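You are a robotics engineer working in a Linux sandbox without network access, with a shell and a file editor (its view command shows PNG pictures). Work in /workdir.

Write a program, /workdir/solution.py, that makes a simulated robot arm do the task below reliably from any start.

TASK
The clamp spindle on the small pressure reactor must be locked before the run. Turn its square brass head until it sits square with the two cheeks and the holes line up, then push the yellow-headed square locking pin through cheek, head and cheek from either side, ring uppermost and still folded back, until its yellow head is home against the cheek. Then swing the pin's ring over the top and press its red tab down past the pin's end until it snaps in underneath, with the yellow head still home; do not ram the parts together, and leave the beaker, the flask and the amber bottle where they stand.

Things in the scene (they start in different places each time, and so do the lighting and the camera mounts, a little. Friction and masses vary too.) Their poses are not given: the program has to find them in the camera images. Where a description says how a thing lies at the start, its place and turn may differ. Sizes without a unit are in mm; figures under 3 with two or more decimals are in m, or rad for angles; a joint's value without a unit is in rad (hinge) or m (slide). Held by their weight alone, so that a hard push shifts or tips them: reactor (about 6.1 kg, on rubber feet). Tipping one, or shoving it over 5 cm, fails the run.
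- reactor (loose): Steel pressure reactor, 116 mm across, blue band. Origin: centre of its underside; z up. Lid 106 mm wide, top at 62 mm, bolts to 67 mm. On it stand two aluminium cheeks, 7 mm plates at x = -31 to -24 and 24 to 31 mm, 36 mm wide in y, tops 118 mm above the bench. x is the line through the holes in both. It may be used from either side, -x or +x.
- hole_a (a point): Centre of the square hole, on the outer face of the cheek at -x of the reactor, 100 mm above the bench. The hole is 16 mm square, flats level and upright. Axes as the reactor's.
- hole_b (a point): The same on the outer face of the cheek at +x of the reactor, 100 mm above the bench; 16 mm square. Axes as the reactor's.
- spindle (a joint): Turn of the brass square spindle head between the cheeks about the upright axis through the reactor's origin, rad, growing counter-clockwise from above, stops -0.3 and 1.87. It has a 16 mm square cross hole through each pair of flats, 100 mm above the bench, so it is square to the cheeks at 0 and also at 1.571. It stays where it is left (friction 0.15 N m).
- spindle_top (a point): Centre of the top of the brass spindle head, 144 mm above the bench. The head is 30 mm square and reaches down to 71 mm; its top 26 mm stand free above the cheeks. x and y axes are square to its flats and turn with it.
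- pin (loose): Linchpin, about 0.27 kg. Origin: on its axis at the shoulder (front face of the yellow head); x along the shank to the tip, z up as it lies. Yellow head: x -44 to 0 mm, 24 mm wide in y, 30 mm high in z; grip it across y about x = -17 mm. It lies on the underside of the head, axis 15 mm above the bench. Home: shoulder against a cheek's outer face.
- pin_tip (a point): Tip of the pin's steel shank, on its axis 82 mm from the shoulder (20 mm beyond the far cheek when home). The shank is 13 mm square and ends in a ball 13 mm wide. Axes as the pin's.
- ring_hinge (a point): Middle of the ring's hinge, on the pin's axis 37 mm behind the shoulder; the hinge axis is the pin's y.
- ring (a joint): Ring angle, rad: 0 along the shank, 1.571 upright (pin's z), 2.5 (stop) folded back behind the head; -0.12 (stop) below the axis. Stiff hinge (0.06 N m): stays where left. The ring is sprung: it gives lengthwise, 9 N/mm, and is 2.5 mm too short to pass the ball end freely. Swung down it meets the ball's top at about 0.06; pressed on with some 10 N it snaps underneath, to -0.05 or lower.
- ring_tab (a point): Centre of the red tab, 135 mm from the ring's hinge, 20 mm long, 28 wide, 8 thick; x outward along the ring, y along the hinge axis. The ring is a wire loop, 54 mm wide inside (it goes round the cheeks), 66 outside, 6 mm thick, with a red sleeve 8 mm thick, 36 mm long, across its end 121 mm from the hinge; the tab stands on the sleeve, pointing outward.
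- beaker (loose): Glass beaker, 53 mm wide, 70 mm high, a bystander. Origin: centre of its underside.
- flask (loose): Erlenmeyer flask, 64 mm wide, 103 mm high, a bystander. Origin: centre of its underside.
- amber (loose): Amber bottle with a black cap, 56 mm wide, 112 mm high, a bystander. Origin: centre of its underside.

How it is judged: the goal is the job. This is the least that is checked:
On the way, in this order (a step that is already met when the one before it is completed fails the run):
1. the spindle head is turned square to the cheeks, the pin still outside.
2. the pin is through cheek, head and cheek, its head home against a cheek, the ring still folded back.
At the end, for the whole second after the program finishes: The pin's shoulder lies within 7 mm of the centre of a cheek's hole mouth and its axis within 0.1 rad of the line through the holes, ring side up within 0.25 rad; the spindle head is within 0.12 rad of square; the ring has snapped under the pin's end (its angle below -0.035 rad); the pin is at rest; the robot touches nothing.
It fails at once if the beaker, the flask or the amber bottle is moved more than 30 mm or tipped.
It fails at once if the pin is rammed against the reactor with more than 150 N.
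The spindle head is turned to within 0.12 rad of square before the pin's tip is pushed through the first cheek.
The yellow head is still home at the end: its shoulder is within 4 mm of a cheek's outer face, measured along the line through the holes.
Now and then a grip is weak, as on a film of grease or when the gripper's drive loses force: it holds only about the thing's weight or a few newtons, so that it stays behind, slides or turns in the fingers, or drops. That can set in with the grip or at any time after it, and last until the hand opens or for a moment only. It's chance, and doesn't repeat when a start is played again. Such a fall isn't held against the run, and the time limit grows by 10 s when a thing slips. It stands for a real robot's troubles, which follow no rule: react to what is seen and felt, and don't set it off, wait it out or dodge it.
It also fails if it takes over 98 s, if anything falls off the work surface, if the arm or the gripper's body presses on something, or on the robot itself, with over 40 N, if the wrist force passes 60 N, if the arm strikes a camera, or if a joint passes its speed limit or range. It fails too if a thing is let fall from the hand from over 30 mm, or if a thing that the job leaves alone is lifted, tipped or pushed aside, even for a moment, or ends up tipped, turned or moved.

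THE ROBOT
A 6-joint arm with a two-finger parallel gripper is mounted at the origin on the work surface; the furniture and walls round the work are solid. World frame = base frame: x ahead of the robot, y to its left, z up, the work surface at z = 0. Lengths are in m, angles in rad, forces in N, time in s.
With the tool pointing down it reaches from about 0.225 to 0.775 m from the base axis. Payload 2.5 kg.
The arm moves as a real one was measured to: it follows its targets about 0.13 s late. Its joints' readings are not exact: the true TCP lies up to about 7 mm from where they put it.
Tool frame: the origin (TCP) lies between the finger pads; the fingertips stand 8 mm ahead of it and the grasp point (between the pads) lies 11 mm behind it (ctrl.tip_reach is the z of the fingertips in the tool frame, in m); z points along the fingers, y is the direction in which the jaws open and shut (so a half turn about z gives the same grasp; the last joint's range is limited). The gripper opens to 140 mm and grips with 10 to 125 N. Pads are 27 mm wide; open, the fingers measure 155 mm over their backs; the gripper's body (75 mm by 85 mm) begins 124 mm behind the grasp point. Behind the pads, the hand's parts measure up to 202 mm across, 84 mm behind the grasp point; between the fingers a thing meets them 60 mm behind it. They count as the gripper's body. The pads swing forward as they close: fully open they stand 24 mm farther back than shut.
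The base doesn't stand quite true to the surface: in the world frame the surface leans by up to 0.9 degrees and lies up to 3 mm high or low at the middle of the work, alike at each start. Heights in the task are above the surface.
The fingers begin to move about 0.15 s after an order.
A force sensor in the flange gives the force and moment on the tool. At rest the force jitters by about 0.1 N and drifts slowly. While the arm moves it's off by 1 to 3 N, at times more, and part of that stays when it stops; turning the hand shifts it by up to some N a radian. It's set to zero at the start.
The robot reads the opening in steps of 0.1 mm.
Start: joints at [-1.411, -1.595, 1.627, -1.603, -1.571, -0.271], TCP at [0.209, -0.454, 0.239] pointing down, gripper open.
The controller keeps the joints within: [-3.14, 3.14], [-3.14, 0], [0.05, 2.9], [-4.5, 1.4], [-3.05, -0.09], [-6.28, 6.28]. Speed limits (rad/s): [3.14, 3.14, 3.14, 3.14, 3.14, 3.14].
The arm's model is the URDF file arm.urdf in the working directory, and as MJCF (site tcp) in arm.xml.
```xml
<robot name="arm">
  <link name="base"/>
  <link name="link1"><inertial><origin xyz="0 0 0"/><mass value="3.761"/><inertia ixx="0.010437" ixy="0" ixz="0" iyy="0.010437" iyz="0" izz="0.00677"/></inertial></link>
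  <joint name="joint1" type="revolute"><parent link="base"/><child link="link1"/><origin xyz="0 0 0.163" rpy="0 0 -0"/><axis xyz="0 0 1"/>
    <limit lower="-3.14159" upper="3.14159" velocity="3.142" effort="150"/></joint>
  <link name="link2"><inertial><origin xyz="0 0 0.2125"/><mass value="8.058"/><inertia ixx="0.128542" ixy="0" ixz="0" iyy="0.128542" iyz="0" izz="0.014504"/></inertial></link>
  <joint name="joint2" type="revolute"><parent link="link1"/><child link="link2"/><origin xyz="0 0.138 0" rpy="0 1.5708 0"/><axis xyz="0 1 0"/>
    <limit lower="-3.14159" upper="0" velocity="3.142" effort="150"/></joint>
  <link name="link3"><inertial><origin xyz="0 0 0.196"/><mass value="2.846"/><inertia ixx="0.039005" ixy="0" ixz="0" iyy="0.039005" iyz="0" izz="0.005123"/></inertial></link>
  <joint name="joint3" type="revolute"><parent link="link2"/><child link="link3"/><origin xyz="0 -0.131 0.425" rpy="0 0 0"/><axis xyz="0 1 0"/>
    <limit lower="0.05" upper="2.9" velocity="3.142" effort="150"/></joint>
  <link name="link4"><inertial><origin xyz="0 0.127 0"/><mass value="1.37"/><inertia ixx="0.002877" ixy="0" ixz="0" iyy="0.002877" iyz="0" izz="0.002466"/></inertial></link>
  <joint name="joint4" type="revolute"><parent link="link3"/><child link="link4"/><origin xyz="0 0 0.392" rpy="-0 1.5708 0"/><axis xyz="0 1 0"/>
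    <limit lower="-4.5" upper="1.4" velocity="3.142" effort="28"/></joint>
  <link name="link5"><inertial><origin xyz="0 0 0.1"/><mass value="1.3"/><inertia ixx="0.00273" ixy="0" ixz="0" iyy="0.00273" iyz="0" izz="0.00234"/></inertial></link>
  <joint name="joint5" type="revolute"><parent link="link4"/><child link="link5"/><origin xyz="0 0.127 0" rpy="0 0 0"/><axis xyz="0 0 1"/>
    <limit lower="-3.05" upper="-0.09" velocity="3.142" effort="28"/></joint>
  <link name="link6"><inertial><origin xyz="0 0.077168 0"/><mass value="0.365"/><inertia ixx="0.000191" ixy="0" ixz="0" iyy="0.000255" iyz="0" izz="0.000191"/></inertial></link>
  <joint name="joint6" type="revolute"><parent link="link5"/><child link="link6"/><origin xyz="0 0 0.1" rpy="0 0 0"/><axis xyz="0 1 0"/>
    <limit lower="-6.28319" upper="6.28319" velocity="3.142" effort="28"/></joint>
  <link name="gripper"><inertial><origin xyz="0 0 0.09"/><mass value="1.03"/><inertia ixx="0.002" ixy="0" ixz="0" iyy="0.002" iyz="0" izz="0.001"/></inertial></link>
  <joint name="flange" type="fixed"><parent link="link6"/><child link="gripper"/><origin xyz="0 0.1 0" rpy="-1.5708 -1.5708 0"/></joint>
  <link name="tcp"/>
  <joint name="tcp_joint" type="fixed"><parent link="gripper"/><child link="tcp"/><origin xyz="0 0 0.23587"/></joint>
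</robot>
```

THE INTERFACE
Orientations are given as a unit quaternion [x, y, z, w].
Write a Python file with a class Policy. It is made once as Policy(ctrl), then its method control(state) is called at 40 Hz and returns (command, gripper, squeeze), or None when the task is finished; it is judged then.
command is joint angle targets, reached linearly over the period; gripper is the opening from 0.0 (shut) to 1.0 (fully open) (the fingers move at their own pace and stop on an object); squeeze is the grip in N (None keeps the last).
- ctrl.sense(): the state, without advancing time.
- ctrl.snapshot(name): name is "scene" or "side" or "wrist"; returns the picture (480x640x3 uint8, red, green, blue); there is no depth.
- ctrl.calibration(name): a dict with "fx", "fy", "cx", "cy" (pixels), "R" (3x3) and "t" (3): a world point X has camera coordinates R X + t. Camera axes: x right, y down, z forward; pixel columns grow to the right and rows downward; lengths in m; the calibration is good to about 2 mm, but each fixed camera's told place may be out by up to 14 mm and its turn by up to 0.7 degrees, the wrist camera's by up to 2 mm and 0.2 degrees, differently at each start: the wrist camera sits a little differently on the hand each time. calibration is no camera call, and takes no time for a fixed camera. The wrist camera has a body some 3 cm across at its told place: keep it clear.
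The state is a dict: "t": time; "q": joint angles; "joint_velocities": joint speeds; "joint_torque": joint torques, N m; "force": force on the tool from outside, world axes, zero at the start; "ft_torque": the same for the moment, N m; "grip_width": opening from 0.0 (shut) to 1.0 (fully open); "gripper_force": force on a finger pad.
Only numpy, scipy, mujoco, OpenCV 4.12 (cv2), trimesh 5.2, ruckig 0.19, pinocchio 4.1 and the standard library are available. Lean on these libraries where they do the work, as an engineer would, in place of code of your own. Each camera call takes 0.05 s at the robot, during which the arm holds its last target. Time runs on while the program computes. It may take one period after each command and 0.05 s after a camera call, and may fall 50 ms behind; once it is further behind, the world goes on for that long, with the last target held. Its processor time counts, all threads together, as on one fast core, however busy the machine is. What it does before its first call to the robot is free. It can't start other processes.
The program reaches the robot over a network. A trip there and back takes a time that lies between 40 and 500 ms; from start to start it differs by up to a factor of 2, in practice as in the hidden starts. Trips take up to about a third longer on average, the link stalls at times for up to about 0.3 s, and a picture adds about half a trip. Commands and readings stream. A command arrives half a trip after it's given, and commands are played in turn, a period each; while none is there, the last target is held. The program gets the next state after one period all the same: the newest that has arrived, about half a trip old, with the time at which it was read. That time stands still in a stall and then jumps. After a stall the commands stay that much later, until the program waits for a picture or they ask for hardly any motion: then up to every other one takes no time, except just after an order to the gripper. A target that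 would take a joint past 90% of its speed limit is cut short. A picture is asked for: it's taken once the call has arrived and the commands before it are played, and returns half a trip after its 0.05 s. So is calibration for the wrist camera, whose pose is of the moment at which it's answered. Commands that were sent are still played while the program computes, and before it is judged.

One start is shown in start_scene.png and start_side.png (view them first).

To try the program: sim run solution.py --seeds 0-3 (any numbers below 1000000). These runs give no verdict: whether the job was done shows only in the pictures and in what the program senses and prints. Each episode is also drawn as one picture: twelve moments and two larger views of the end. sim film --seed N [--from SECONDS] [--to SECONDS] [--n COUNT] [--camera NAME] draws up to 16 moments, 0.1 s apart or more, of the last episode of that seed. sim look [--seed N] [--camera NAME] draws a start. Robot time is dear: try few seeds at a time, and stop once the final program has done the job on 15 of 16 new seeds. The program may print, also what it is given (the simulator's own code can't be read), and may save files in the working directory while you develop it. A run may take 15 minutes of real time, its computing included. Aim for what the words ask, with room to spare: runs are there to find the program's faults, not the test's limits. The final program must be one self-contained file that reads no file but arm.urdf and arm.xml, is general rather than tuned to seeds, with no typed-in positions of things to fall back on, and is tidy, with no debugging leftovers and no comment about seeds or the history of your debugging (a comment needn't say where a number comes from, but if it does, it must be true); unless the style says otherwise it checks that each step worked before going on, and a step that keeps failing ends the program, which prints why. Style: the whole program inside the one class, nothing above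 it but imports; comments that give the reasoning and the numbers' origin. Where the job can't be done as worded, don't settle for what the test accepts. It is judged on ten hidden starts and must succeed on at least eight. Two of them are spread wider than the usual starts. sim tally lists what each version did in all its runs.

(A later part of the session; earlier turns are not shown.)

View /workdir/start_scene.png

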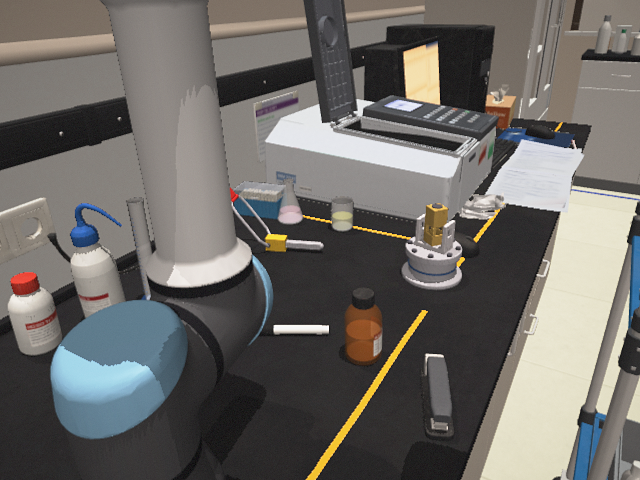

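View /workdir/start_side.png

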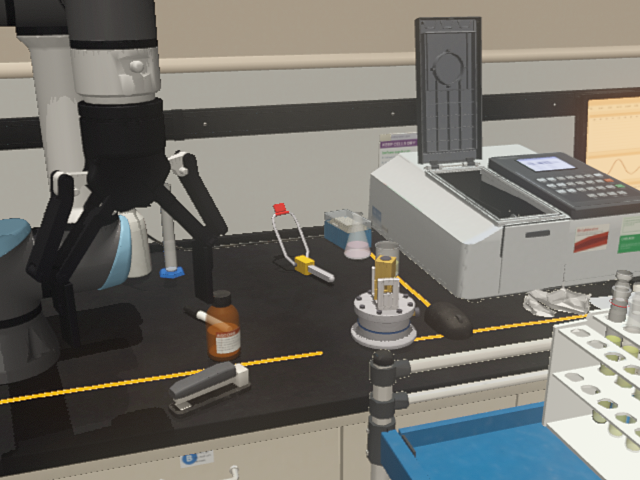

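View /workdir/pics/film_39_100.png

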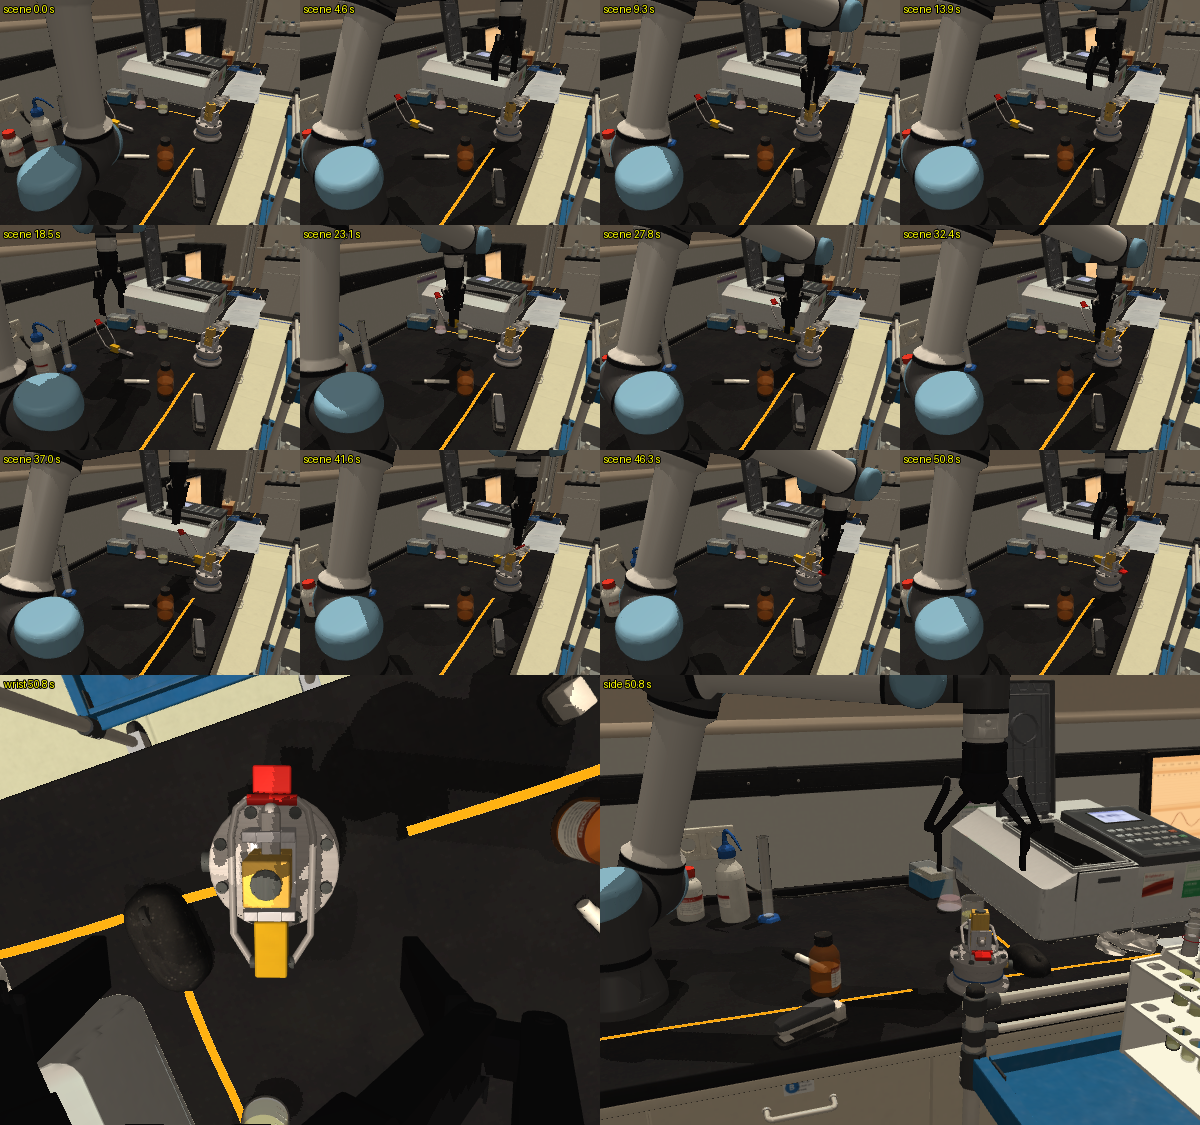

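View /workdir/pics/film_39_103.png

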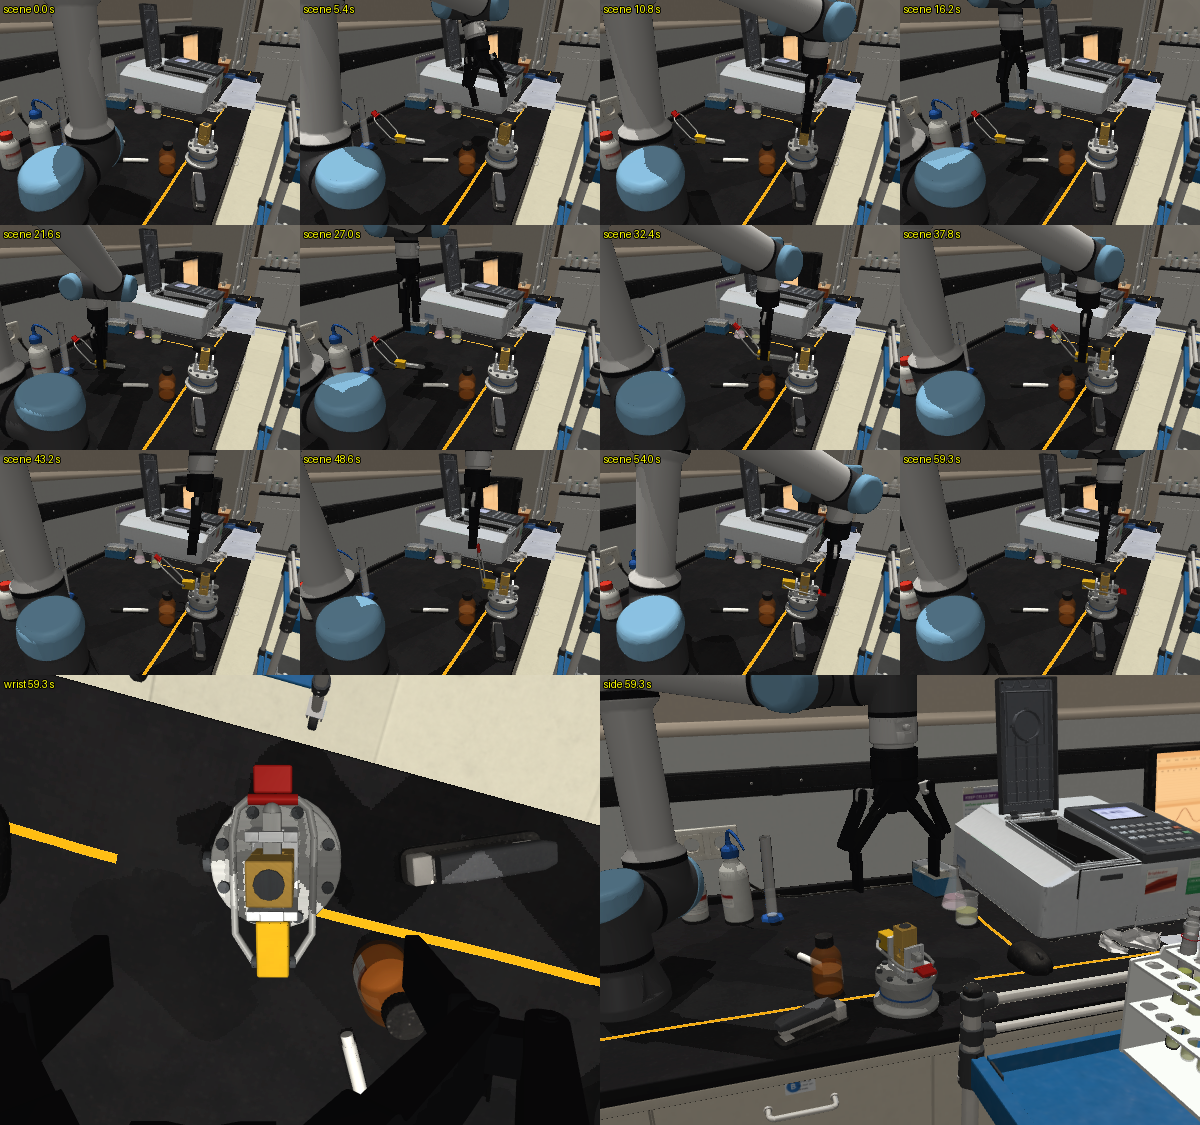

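```bash
cd /workdir && sim run solution.py --seeds 104-107
```

```text
seed 104: ran (49.17 s, 2.35 s of it while the program computed)
  peaks (forces smoothed over 0.04 s; joint_speed as a share of its limit): {'wrist_N': 13.24, 'joint_speed': 0.53}
  printed:
     13.4 s: spindle square to 0.007 rad
     34.4 s: pin home to 1.4 mm, ring at 2.50 rad
     47.6 s: ring at -0.116 rad, pin home to 0.4 mm
seed 105: ran (52.48 s, 2.75 s of it while the program computed)
  peaks (forces smoothed over 0.04 s; joint_speed as a share of its limit): {'wrist_N': 13.31, 'joint_speed': 0.52}
  printed:
     15.5 s: spindle square to 0.004 rad
     37.8 s: pin home to 1.2 mm, ring at 2.32 rad
     50.9 s: ring at -0.117 rad, pin home to 0.4 mm
seed 106: ran (49.75 s, 2.53 s of it while the program computed)
  peaks (forces smoothed over 0.04 s; joint_speed as a share of its limit): {'wrist_N': 12.13, 'joint_speed': 0.33}
  printed:
     13.4 s: spindle square to 0.000 rad
     35.2 s: pin home to 1.4 mm, ring at 2.23 rad
     48.2 s: ring at -0.119 rad, pin home to 0.5 mm
seed 107: ran (48.52 s, 2.12 s of it while the program computed)
  peaks (forces smoothed over 0.04 s; joint_speed as a share of its limit): {'wrist_N': 12.98, 'joint_speed': 0.53}
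  printed:
     13.0 s: spindle square to 0.003 rad
     34.2 s: pin home to 1.3 mm, ring at 2.22 rad
     46.9 s: ring at -0.112 rad, pin home to 0.5 mm
seed 104 drawn, picture: /workdir/pics/film_43_104.png
seed 105 drawn, picture: /workdir/pics/film_43_105.png
seed 106 drawn, picture: /workdir/pics/film_43_106.png
seed 107 drawn, picture: /workdir/pics/film_43_107.png
4 run
```

```bash
cd /workdir && sim run solution.py --seeds 108-111
```

```text
seed 108: ran (50.47 s, 2.39 s of it while the program computed)
  peaks (forces smoothed over 0.04 s; joint_speed as a share of its limit): {'wrist_N': 13.88, 'joint_speed': 0.58}
  printed:
     14.1 s: spindle square to 0.002 rad
     35.6 s: pin home to 1.3 mm, ring at 2.43 rad
     49.0 s: ring at -0.116 rad, pin home to 0.6 mm
seed 109: ran (49.93 s, 2.55 s of it while the program computed)
  peaks (forces smoothed over 0.04 s; joint_speed as a share of its limit): {'wrist_N': 16.12, 'joint_speed': 0.32}
  printed:
     14.1 s: spindle square to -0.006 rad
     35.1 s: pin home to 1.4 mm, ring at 2.52 rad
     48.4 s: ring at -0.112 rad, pin home to 0.4 mm
seed 110: ran (50.03 s, 2.81 s of it while the program computed)
  peaks (forces smoothed over 0.04 s; joint_speed as a share of its limit): {'wrist_N': 16.3, 'joint_speed': 0.54}
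  printed:
     13.9 s: spindle square to 0.008 rad
     36.0 s: pin home to 1.3 mm, ring at 2.37 rad
     48.5 s: ring at -0.117 rad, pin home to 0.4 mm
seed 111: ran (50.02 s, 2.18 s of it while the program computed)
  peaks (forces smoothed over 0.04 s; joint_speed as a share of its limit): {'wrist_N': 14.29, 'joint_speed': 0.53}
  printed:
     13.3 s: spindle square to 0.004 rad
     35.5 s: pin home to 1.2 mm, ring at 2.28 rad
     48.5 s: ring at -0.112 rad, pin home to 0.3 mm
seed 108 drawn, picture: /workdir/pics/film_47_108.png
seed 109 drawn, picture: /workdir/pics/film_47_109.png
seed 110 drawn, picture: /workdir/pics/film_47_110.png
seed 111 drawn, picture: /workdir/pics/film_47_111.png
4 run
```

```bash
cd /workdir && sim run solution.py --seeds 112-115
```

```text
seed 112: ran (50.28 s, 2.45 s of it while the program computed)
  peaks (forces smoothed over 0.04 s; joint_speed as a share of its limit): {'wrist_N': 14.72, 'joint_speed': 0.4}
  printed:
     13.6 s: spindle square to 0.006 rad
     35.2 s: pin home to 1.4 mm, ring at 2.47 rad
     48.8 s: ring at -0.122 rad, pin home to 0.4 mm
seed 113: ran (51.46 s, 2.42 s of it while the program computed)
  peaks (forces smoothed over 0.04 s; joint_speed as a share of its limit): {'wrist_N': 17.5, 'joint_speed': 0.54}
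  printed:
     14.8 s: spindle square to 0.003 rad
     36.6 s: pin home to 1.4 mm, ring at 2.48 rad
     50.0 s: ring at -0.112 rad, pin home to 0.3 mm
seed 114: ran (51.45 s, 2.67 s of it while the program computed)
  peaks (forces smoothed over 0.04 s; joint_speed as a share of its limit): {'wrist_N': 14.39, 'joint_speed': 0.53}
  printed:
     13.7 s: spindle square to 0.005 rad
     37.1 s: pin home to 1.3 mm, ring at 2.34 rad
     49.9 s: ring at -0.121 rad, pin home to 0.5 mm
seed 115: ran (48.13 s, 2.75 s of it while the program computed)
  peaks (forces smoothed over 0.04 s; joint_speed as a share of its limit): {'wrist_N': 12.82, 'joint_speed': 0.56}
  printed:
     13.5 s: spindle square to 0.007 rad
     34.4 s: pin home to 1.4 mm, ring at 2.37 rad
     46.6 s: ring at -0.112 rad, pin home to 0.4 mm
seed 112 drawn, picture: /workdir/pics/film_51_112.png
seed 113 drawn, picture: /workdir/pics/film_51_113.png
seed 114 drawn, picture: /workdir/pics/film_51_114.png
seed 115 drawn, picture: /workdir/pics/film_51_115.png
4 run
```

```bash
cd /workdir && python - <<'E'
import cv2,glob,numpy as np
fs=sorted([f for f in glob.glob('pics/film_*_1[01][0-9].png')],key=lambda f:int(f.split('_')[-1][:-4]))
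print(len(fs))
ends=[];pairs=[]
for f in fs:
    im=cv2.imread(f); s=f.split('_')[-1][:-4]
    w=im[745:995,185:365]; sd=cv2.resize(im[880:1050,830:1060],(338,250))
    t=np.hstack([w,sd]).copy(); cv2.putText(t,s,(3,18),0,0.6,(0,255,0),2); ends.append(t)
    a=im[0:225,0:300][80:190,110:260]; b=im[450:675,900:1200][80:190,110:260]
    p=cv2.resize(np.hstack([a,b]),None,fx=1.6,fy=1.6,interpolation=cv2.INTER_CUBIC); cv2.putText(p,s,(3,18),0,0.6,(0,255,0),2); pairs.append(p)
g=lambda L:np.vstack([np.hstack(L[i:i+4]) for i in range(0,16,4)])
cv2.imwrite('pics/ends.png',g(ends)); cv2.imwrite('pics/pairs.png',g(pairs))
E
sim tally
```

View /workdir/pics/ends.png

View /workdir/pics/pairs.png

```text
16
versions 1-5: 18 runs
version 6, dev_run.py: 4 runs, on seeds 3,6-7,9; peak wrist force 18 N, highest fall 0 mm
version 7, dev_run.py: 1 runs, on seeds 9; peak wrist force 13 N, highest fall 22 mm
version 8, dev_run.py: 1 runs, on seeds 8; peak wrist force 6 N, highest fall 13 mm
version 9, dev_run.py: 1 runs, on seeds 10; peak wrist force 7 N, highest fall 1 mm
version 10, dev_run.py: 1 runs, on seeds 8; peak wrist force 34 N, highest fall 25 mm
version 11, dev_run.py: 1 runs, on seeds 11; peak wrist force 14 N, highest fall 73 mm
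version 12, dev_run.py: 1 runs, on seeds 12; peak wrist force 14 N, highest fall 0 mm
version 13, dev_run.py: 1 runs, on seeds 13; peak wrist force 14 N, highest fall 0 mm
version 14, dev_run.py: 4 runs, on seeds 14-17; peak wrist force 14 N, highest fall 0 mm
version 15, dev_run.py: 1 runs, on seeds 18; peak wrist force 14 N, highest fall 0 mm
version 16, dev_run.py: 1 runs, on seeds 19; peak wrist force 17 N, highest fall 24 mm
version 17, solution.py as it stands: 16 runs, on seeds 100-115; peak wrist force 18 N, highest fall 0 mm
```

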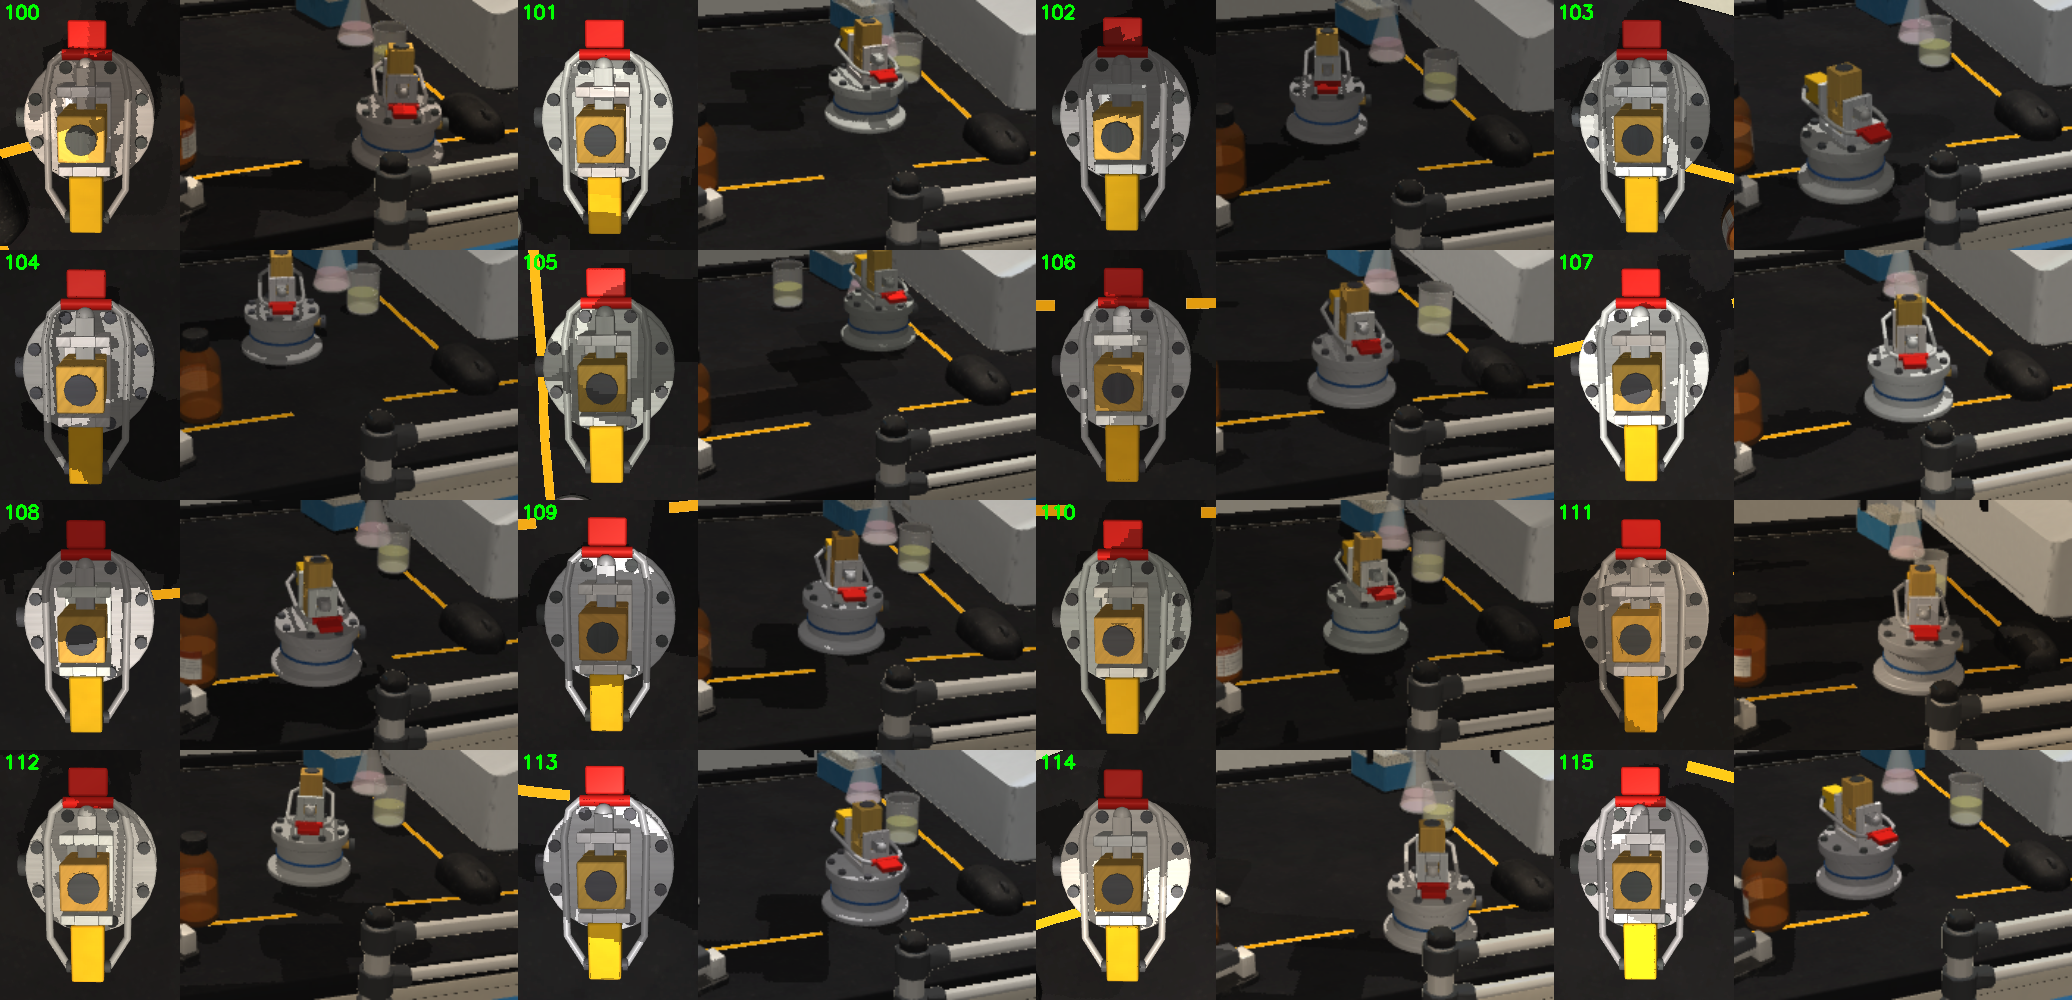

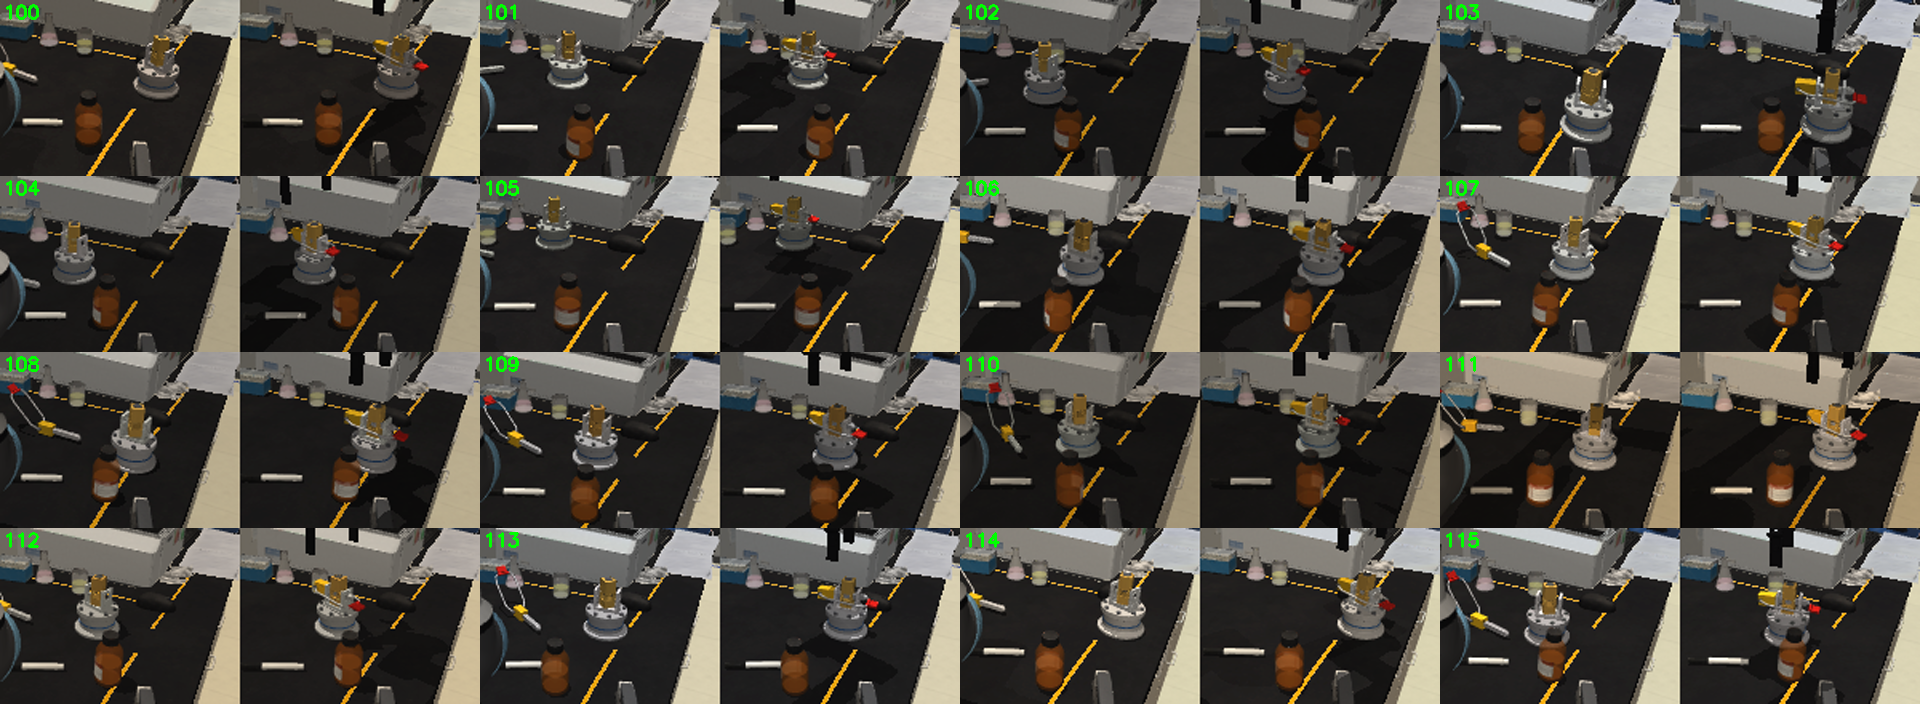

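```bash
cd /workdir && ls -lt dev | head -30; grep -l "seed 11:\|seed 19:\|seed 9:\|seed 8:" /tmp/bash_jobs.*/*/stdout 2>/dev/null | xargs ls -tr | tail -8 | while read f; do echo "== $f"; grep -v "fit \|drawn" $f | cut -c1-150 | head -32; done
```

```text
total 120
-rw-r--r-- 1 agent agent   651 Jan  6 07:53 z.py
-rw-r--r-- 1 agent agent   901 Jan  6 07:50 fault.py
-rw-r--r-- 1 agent agent   518 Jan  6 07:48 fault2.py
-rw-r--r-- 1 agent agent  1070 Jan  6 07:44 probe.py
-rw-r--r-- 1 agent agent   899 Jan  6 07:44 obs.py
-rw-r--r-- 1 agent agent   901 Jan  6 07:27 fault_t.py
-rw-r--r-- 1 agent agent  2320 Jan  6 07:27 wrap.py
-rw-r--r-- 1 agent agent   157 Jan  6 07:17 findonly.py
-rw-r--r-- 1 agent agent  1715 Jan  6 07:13 off.py
-rw-r--r-- 1 agent agent 29994 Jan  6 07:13 v1.py
-rw-r--r-- 1 agent agent  1894 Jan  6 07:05 drop.py
-rw-r--r-- 1 agent agent  1381 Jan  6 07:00 cal.py
-rw-r--r-- 1 agent agent   694 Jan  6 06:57 pl.py
-rw-r--r-- 1 agent agent   407 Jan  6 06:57 show.py
-rwxr-xr-x 1 agent agent   100 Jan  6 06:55 go.sh
-rw-r--r-- 1 agent agent   877 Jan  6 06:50 v3.py
-rw-r--r-- 1 agent agent  3325 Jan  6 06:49 v2.py
-rw-r--r-- 1 agent agent  5148 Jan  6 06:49 v.py
-rw-r--r-- 1 agent agent   362 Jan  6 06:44 mont.py
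-rw-r--r-- 1 agent agent  3414 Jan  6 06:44 p1.py
-rw-r--r-- 1 agent agent   728 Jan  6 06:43 a.py
-rw-r--r-- 1 agent agent   919 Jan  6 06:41 p0.py
== m2.png
== dev
== dev_run.py
import itertools
from types import SimpleNamespace

import cv2
import mujoco
import numpy as np
from ruckig import InputParameter, Ruckig, Trajectory
from scipy.ndimage import map_coordinates
from scipy.optimize import least_squares
from scipy.spatial.transform import Rotation


class Policy:
    """Squares the spindle, pushes the linchpin home and snaps its ring shut.

    The job is a generator that yields once per control period. The fixed cameras only say where to look. Everything
    that is touched is measured with the wrist camera, by fitting the outline of a model to the edges in the picture:
    the arm's 7 mm error is then nearly the same in the measurement and in the move, and cancels.
    Poses are 4x4 matrices in the world frame. Lengths are in m, except in the models, which are written in mm.
    """

    DT = 0.025       # control period
    STROKE = 0.140   # full opening of the jaws

    # From the task's description.
    HOLE_HEIGHT = 0.100
    CHEEK = 0.031    # reactor axis to a cheek's outer face
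    SHANK = 0.082    # shoulder to tip
    HINGE = -0.037   # along the pin, from the shoulder
    GRIP = -0.017    # likewise; leaves the 27 mm pads 3 mm from both the shoulder and the hinge
    RING_STOP = 2.5
    HALF_PAD = 0.0135
== data
== m.png
== solution.py
import itertools
from types import SimpleNamespace

import cv2
import mujoco
import numpy as np
from ruckig import InputParameter, Ruckig, Trajectory
from scipy.ndimage import map_coordinates
from scipy.optimize import least_squares
from scipy.spatial.transform import Rotation


class Policy:
    """Squares the spindle, pushes the linchpin home and snaps its ring shut.

    The job is a generator that yields once per control period. The fixed cameras only say where to look. Everything
    that is touched is measured with the wrist camera, by fitting the outline of a model to the edges in the picture:
    the arm's 7 mm error is then nearly the same in the measurement and in the move, and cancels.
    Poses are 4x4 matrices in the world frame. Lengths are in m, except in the models, which are written in mm.
    """

    DT = 0.025       # control period
    STROKE = 0.140   # full opening of the jaws

    # From the task's description.
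    HOLE_HEIGHT = 0.100
    CHEEK = 0.031    # reactor axis to a cheek's outer face
    SHANK = 0.082    # shoulder to tip
    HINGE = -0.037   # along the pin, from the shoulder
    GRIP = -0.017    # likewise; leaves the 27 mm pads 3 mm from both the shoulder and the hinge
    RING_STOP = 2.5
    HALF_PAD = 0.0135
== __pycache__
== pics
grep: m2.png: binary file matches
grep: dev: Is a directory
grep: data: Is a directory
grep: m.png: binary file matches
grep: __pycache__: Is a directory
grep: pics: Is a directory
```

```bash
cd /workdir && cat dev/fault_t.py dev/fault.py; ls pics | grep -E "_(11|19)\.png"
```

```text

_B2=Policy
class Policy(_B2):
    MODE='@M@'
    def choose_side(s):
        h=super().choose_side()
        return s.mouth(-h[:3,0]) if s.MODE=='far' else h
    def control(s,st):
        t0=getattr(s,'_t0',None)
        if t0 is None and s.held is not None and s.hole is not None:
            p=s.tool_pose(st['q'])@s.held; d=s.depth(p); near=s.threaded(p,-.012)
            if {'lid':near,'carry':p[2,3]>.125 and np.linalg.norm(st['joint_velocities'])>.3 and np.linalg.norm((p-s.pin.pose)[:2,3])>.03,'weak35':near and d>.035,'weak12':near and d>.012,'open12':near and d>.012,'weakcarry':p[2,3]>.1}.get(s.MODE):
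                t0=s._t0=st['t']; print('%5.1f INJECT'%t0,s.MODE)
        on=t0 is not None and st['t']<t0+.6
        if on and 'weak' in s.MODE: st=dict(st,gripper_force=20.)
        r=super().control(st)
        if r and on and 'weak' not in s.MODE: r=(r[0],.2,r[2])
        return r

_B2=Policy
class Policy(_B2):
    MODE='lid'
    def choose_side(s):
        h=super().choose_side()
        return s.mouth(-h[:3,0]) if s.MODE=='far' else h
    def control(s,st):
        t0=getattr(s,'_t0',None)
        if t0 is None and s.held is not None and s.hole is not None:
            p=s.tool_pose(st['q'])@s.held; d=s.depth(p); near=s.threaded(p,-.012)
            if {'lid':near,'carry':p[2,3]>.125 and np.linalg.norm(st['joint_velocities'])>.3 and np.linalg.norm((p-s.pin.pose)[:2,3])>.03,'weak35':near and d>.035,'weak12':near and d>.012,'open12':near and d>.012,'weakcarry':p[2,3]>.1}.get(s.MODE):
                t0=s._t0=st['t']; print('%5.1f INJECT'%t0,s.MODE)
        on=t0 is not None and st['t']<t0+.6
        if on and 'weak' in s.MODE: st=dict(st,gripper_force=20.)
        r=super().control(st)
        if r and on and 'weak' not in s.MODE: r=(r[0],.2,r[2])
        return r
film_18_11.png
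film_27_11.png
film_35_19.png
look_11.png
look_19.png
```

View /workdir/pics/film_27_11.png

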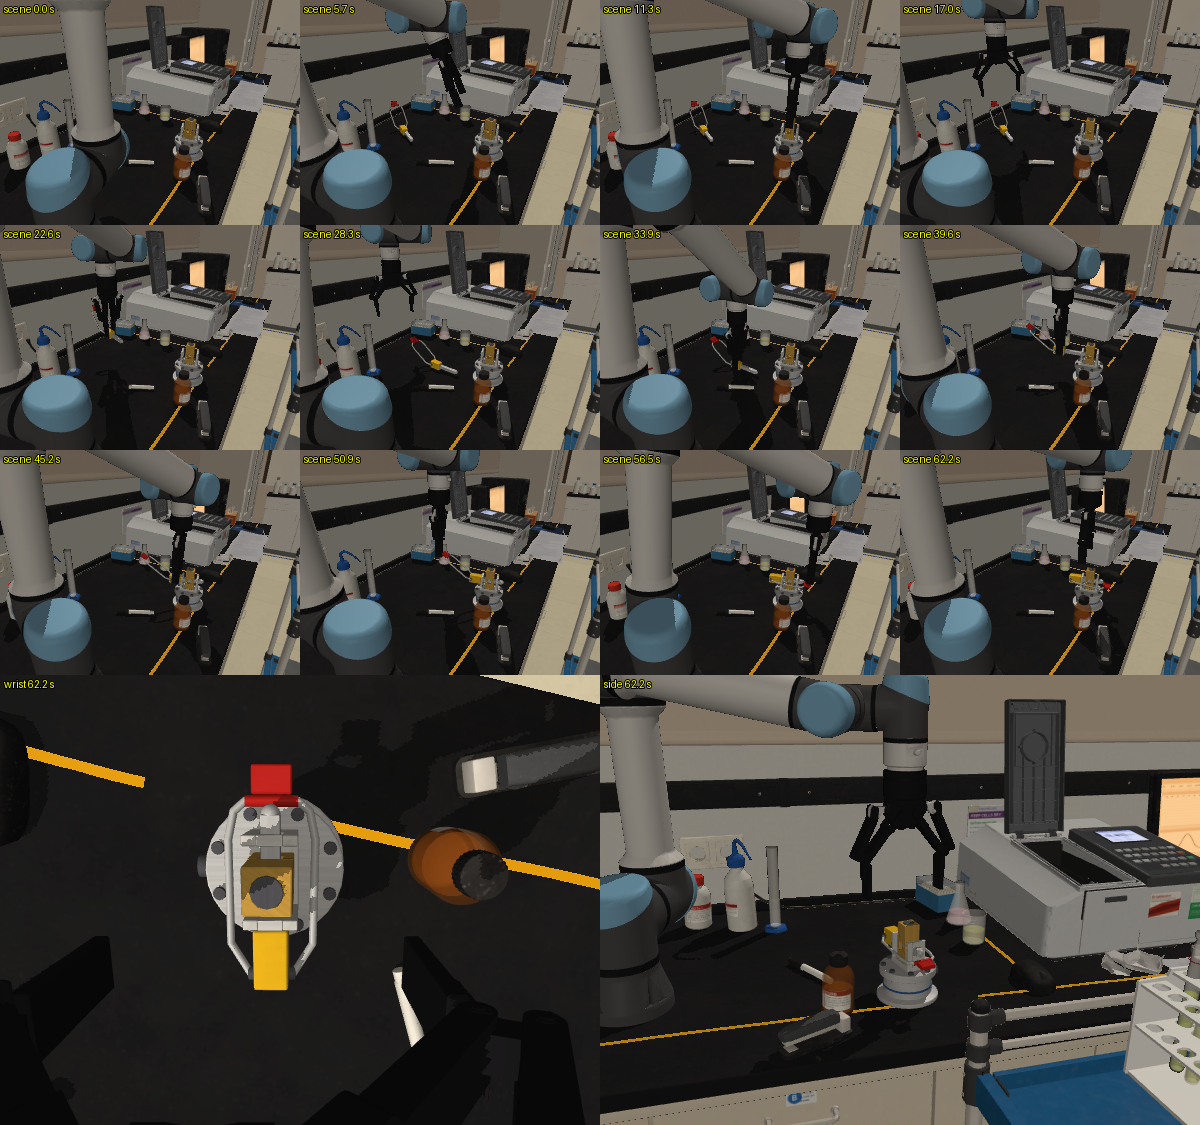

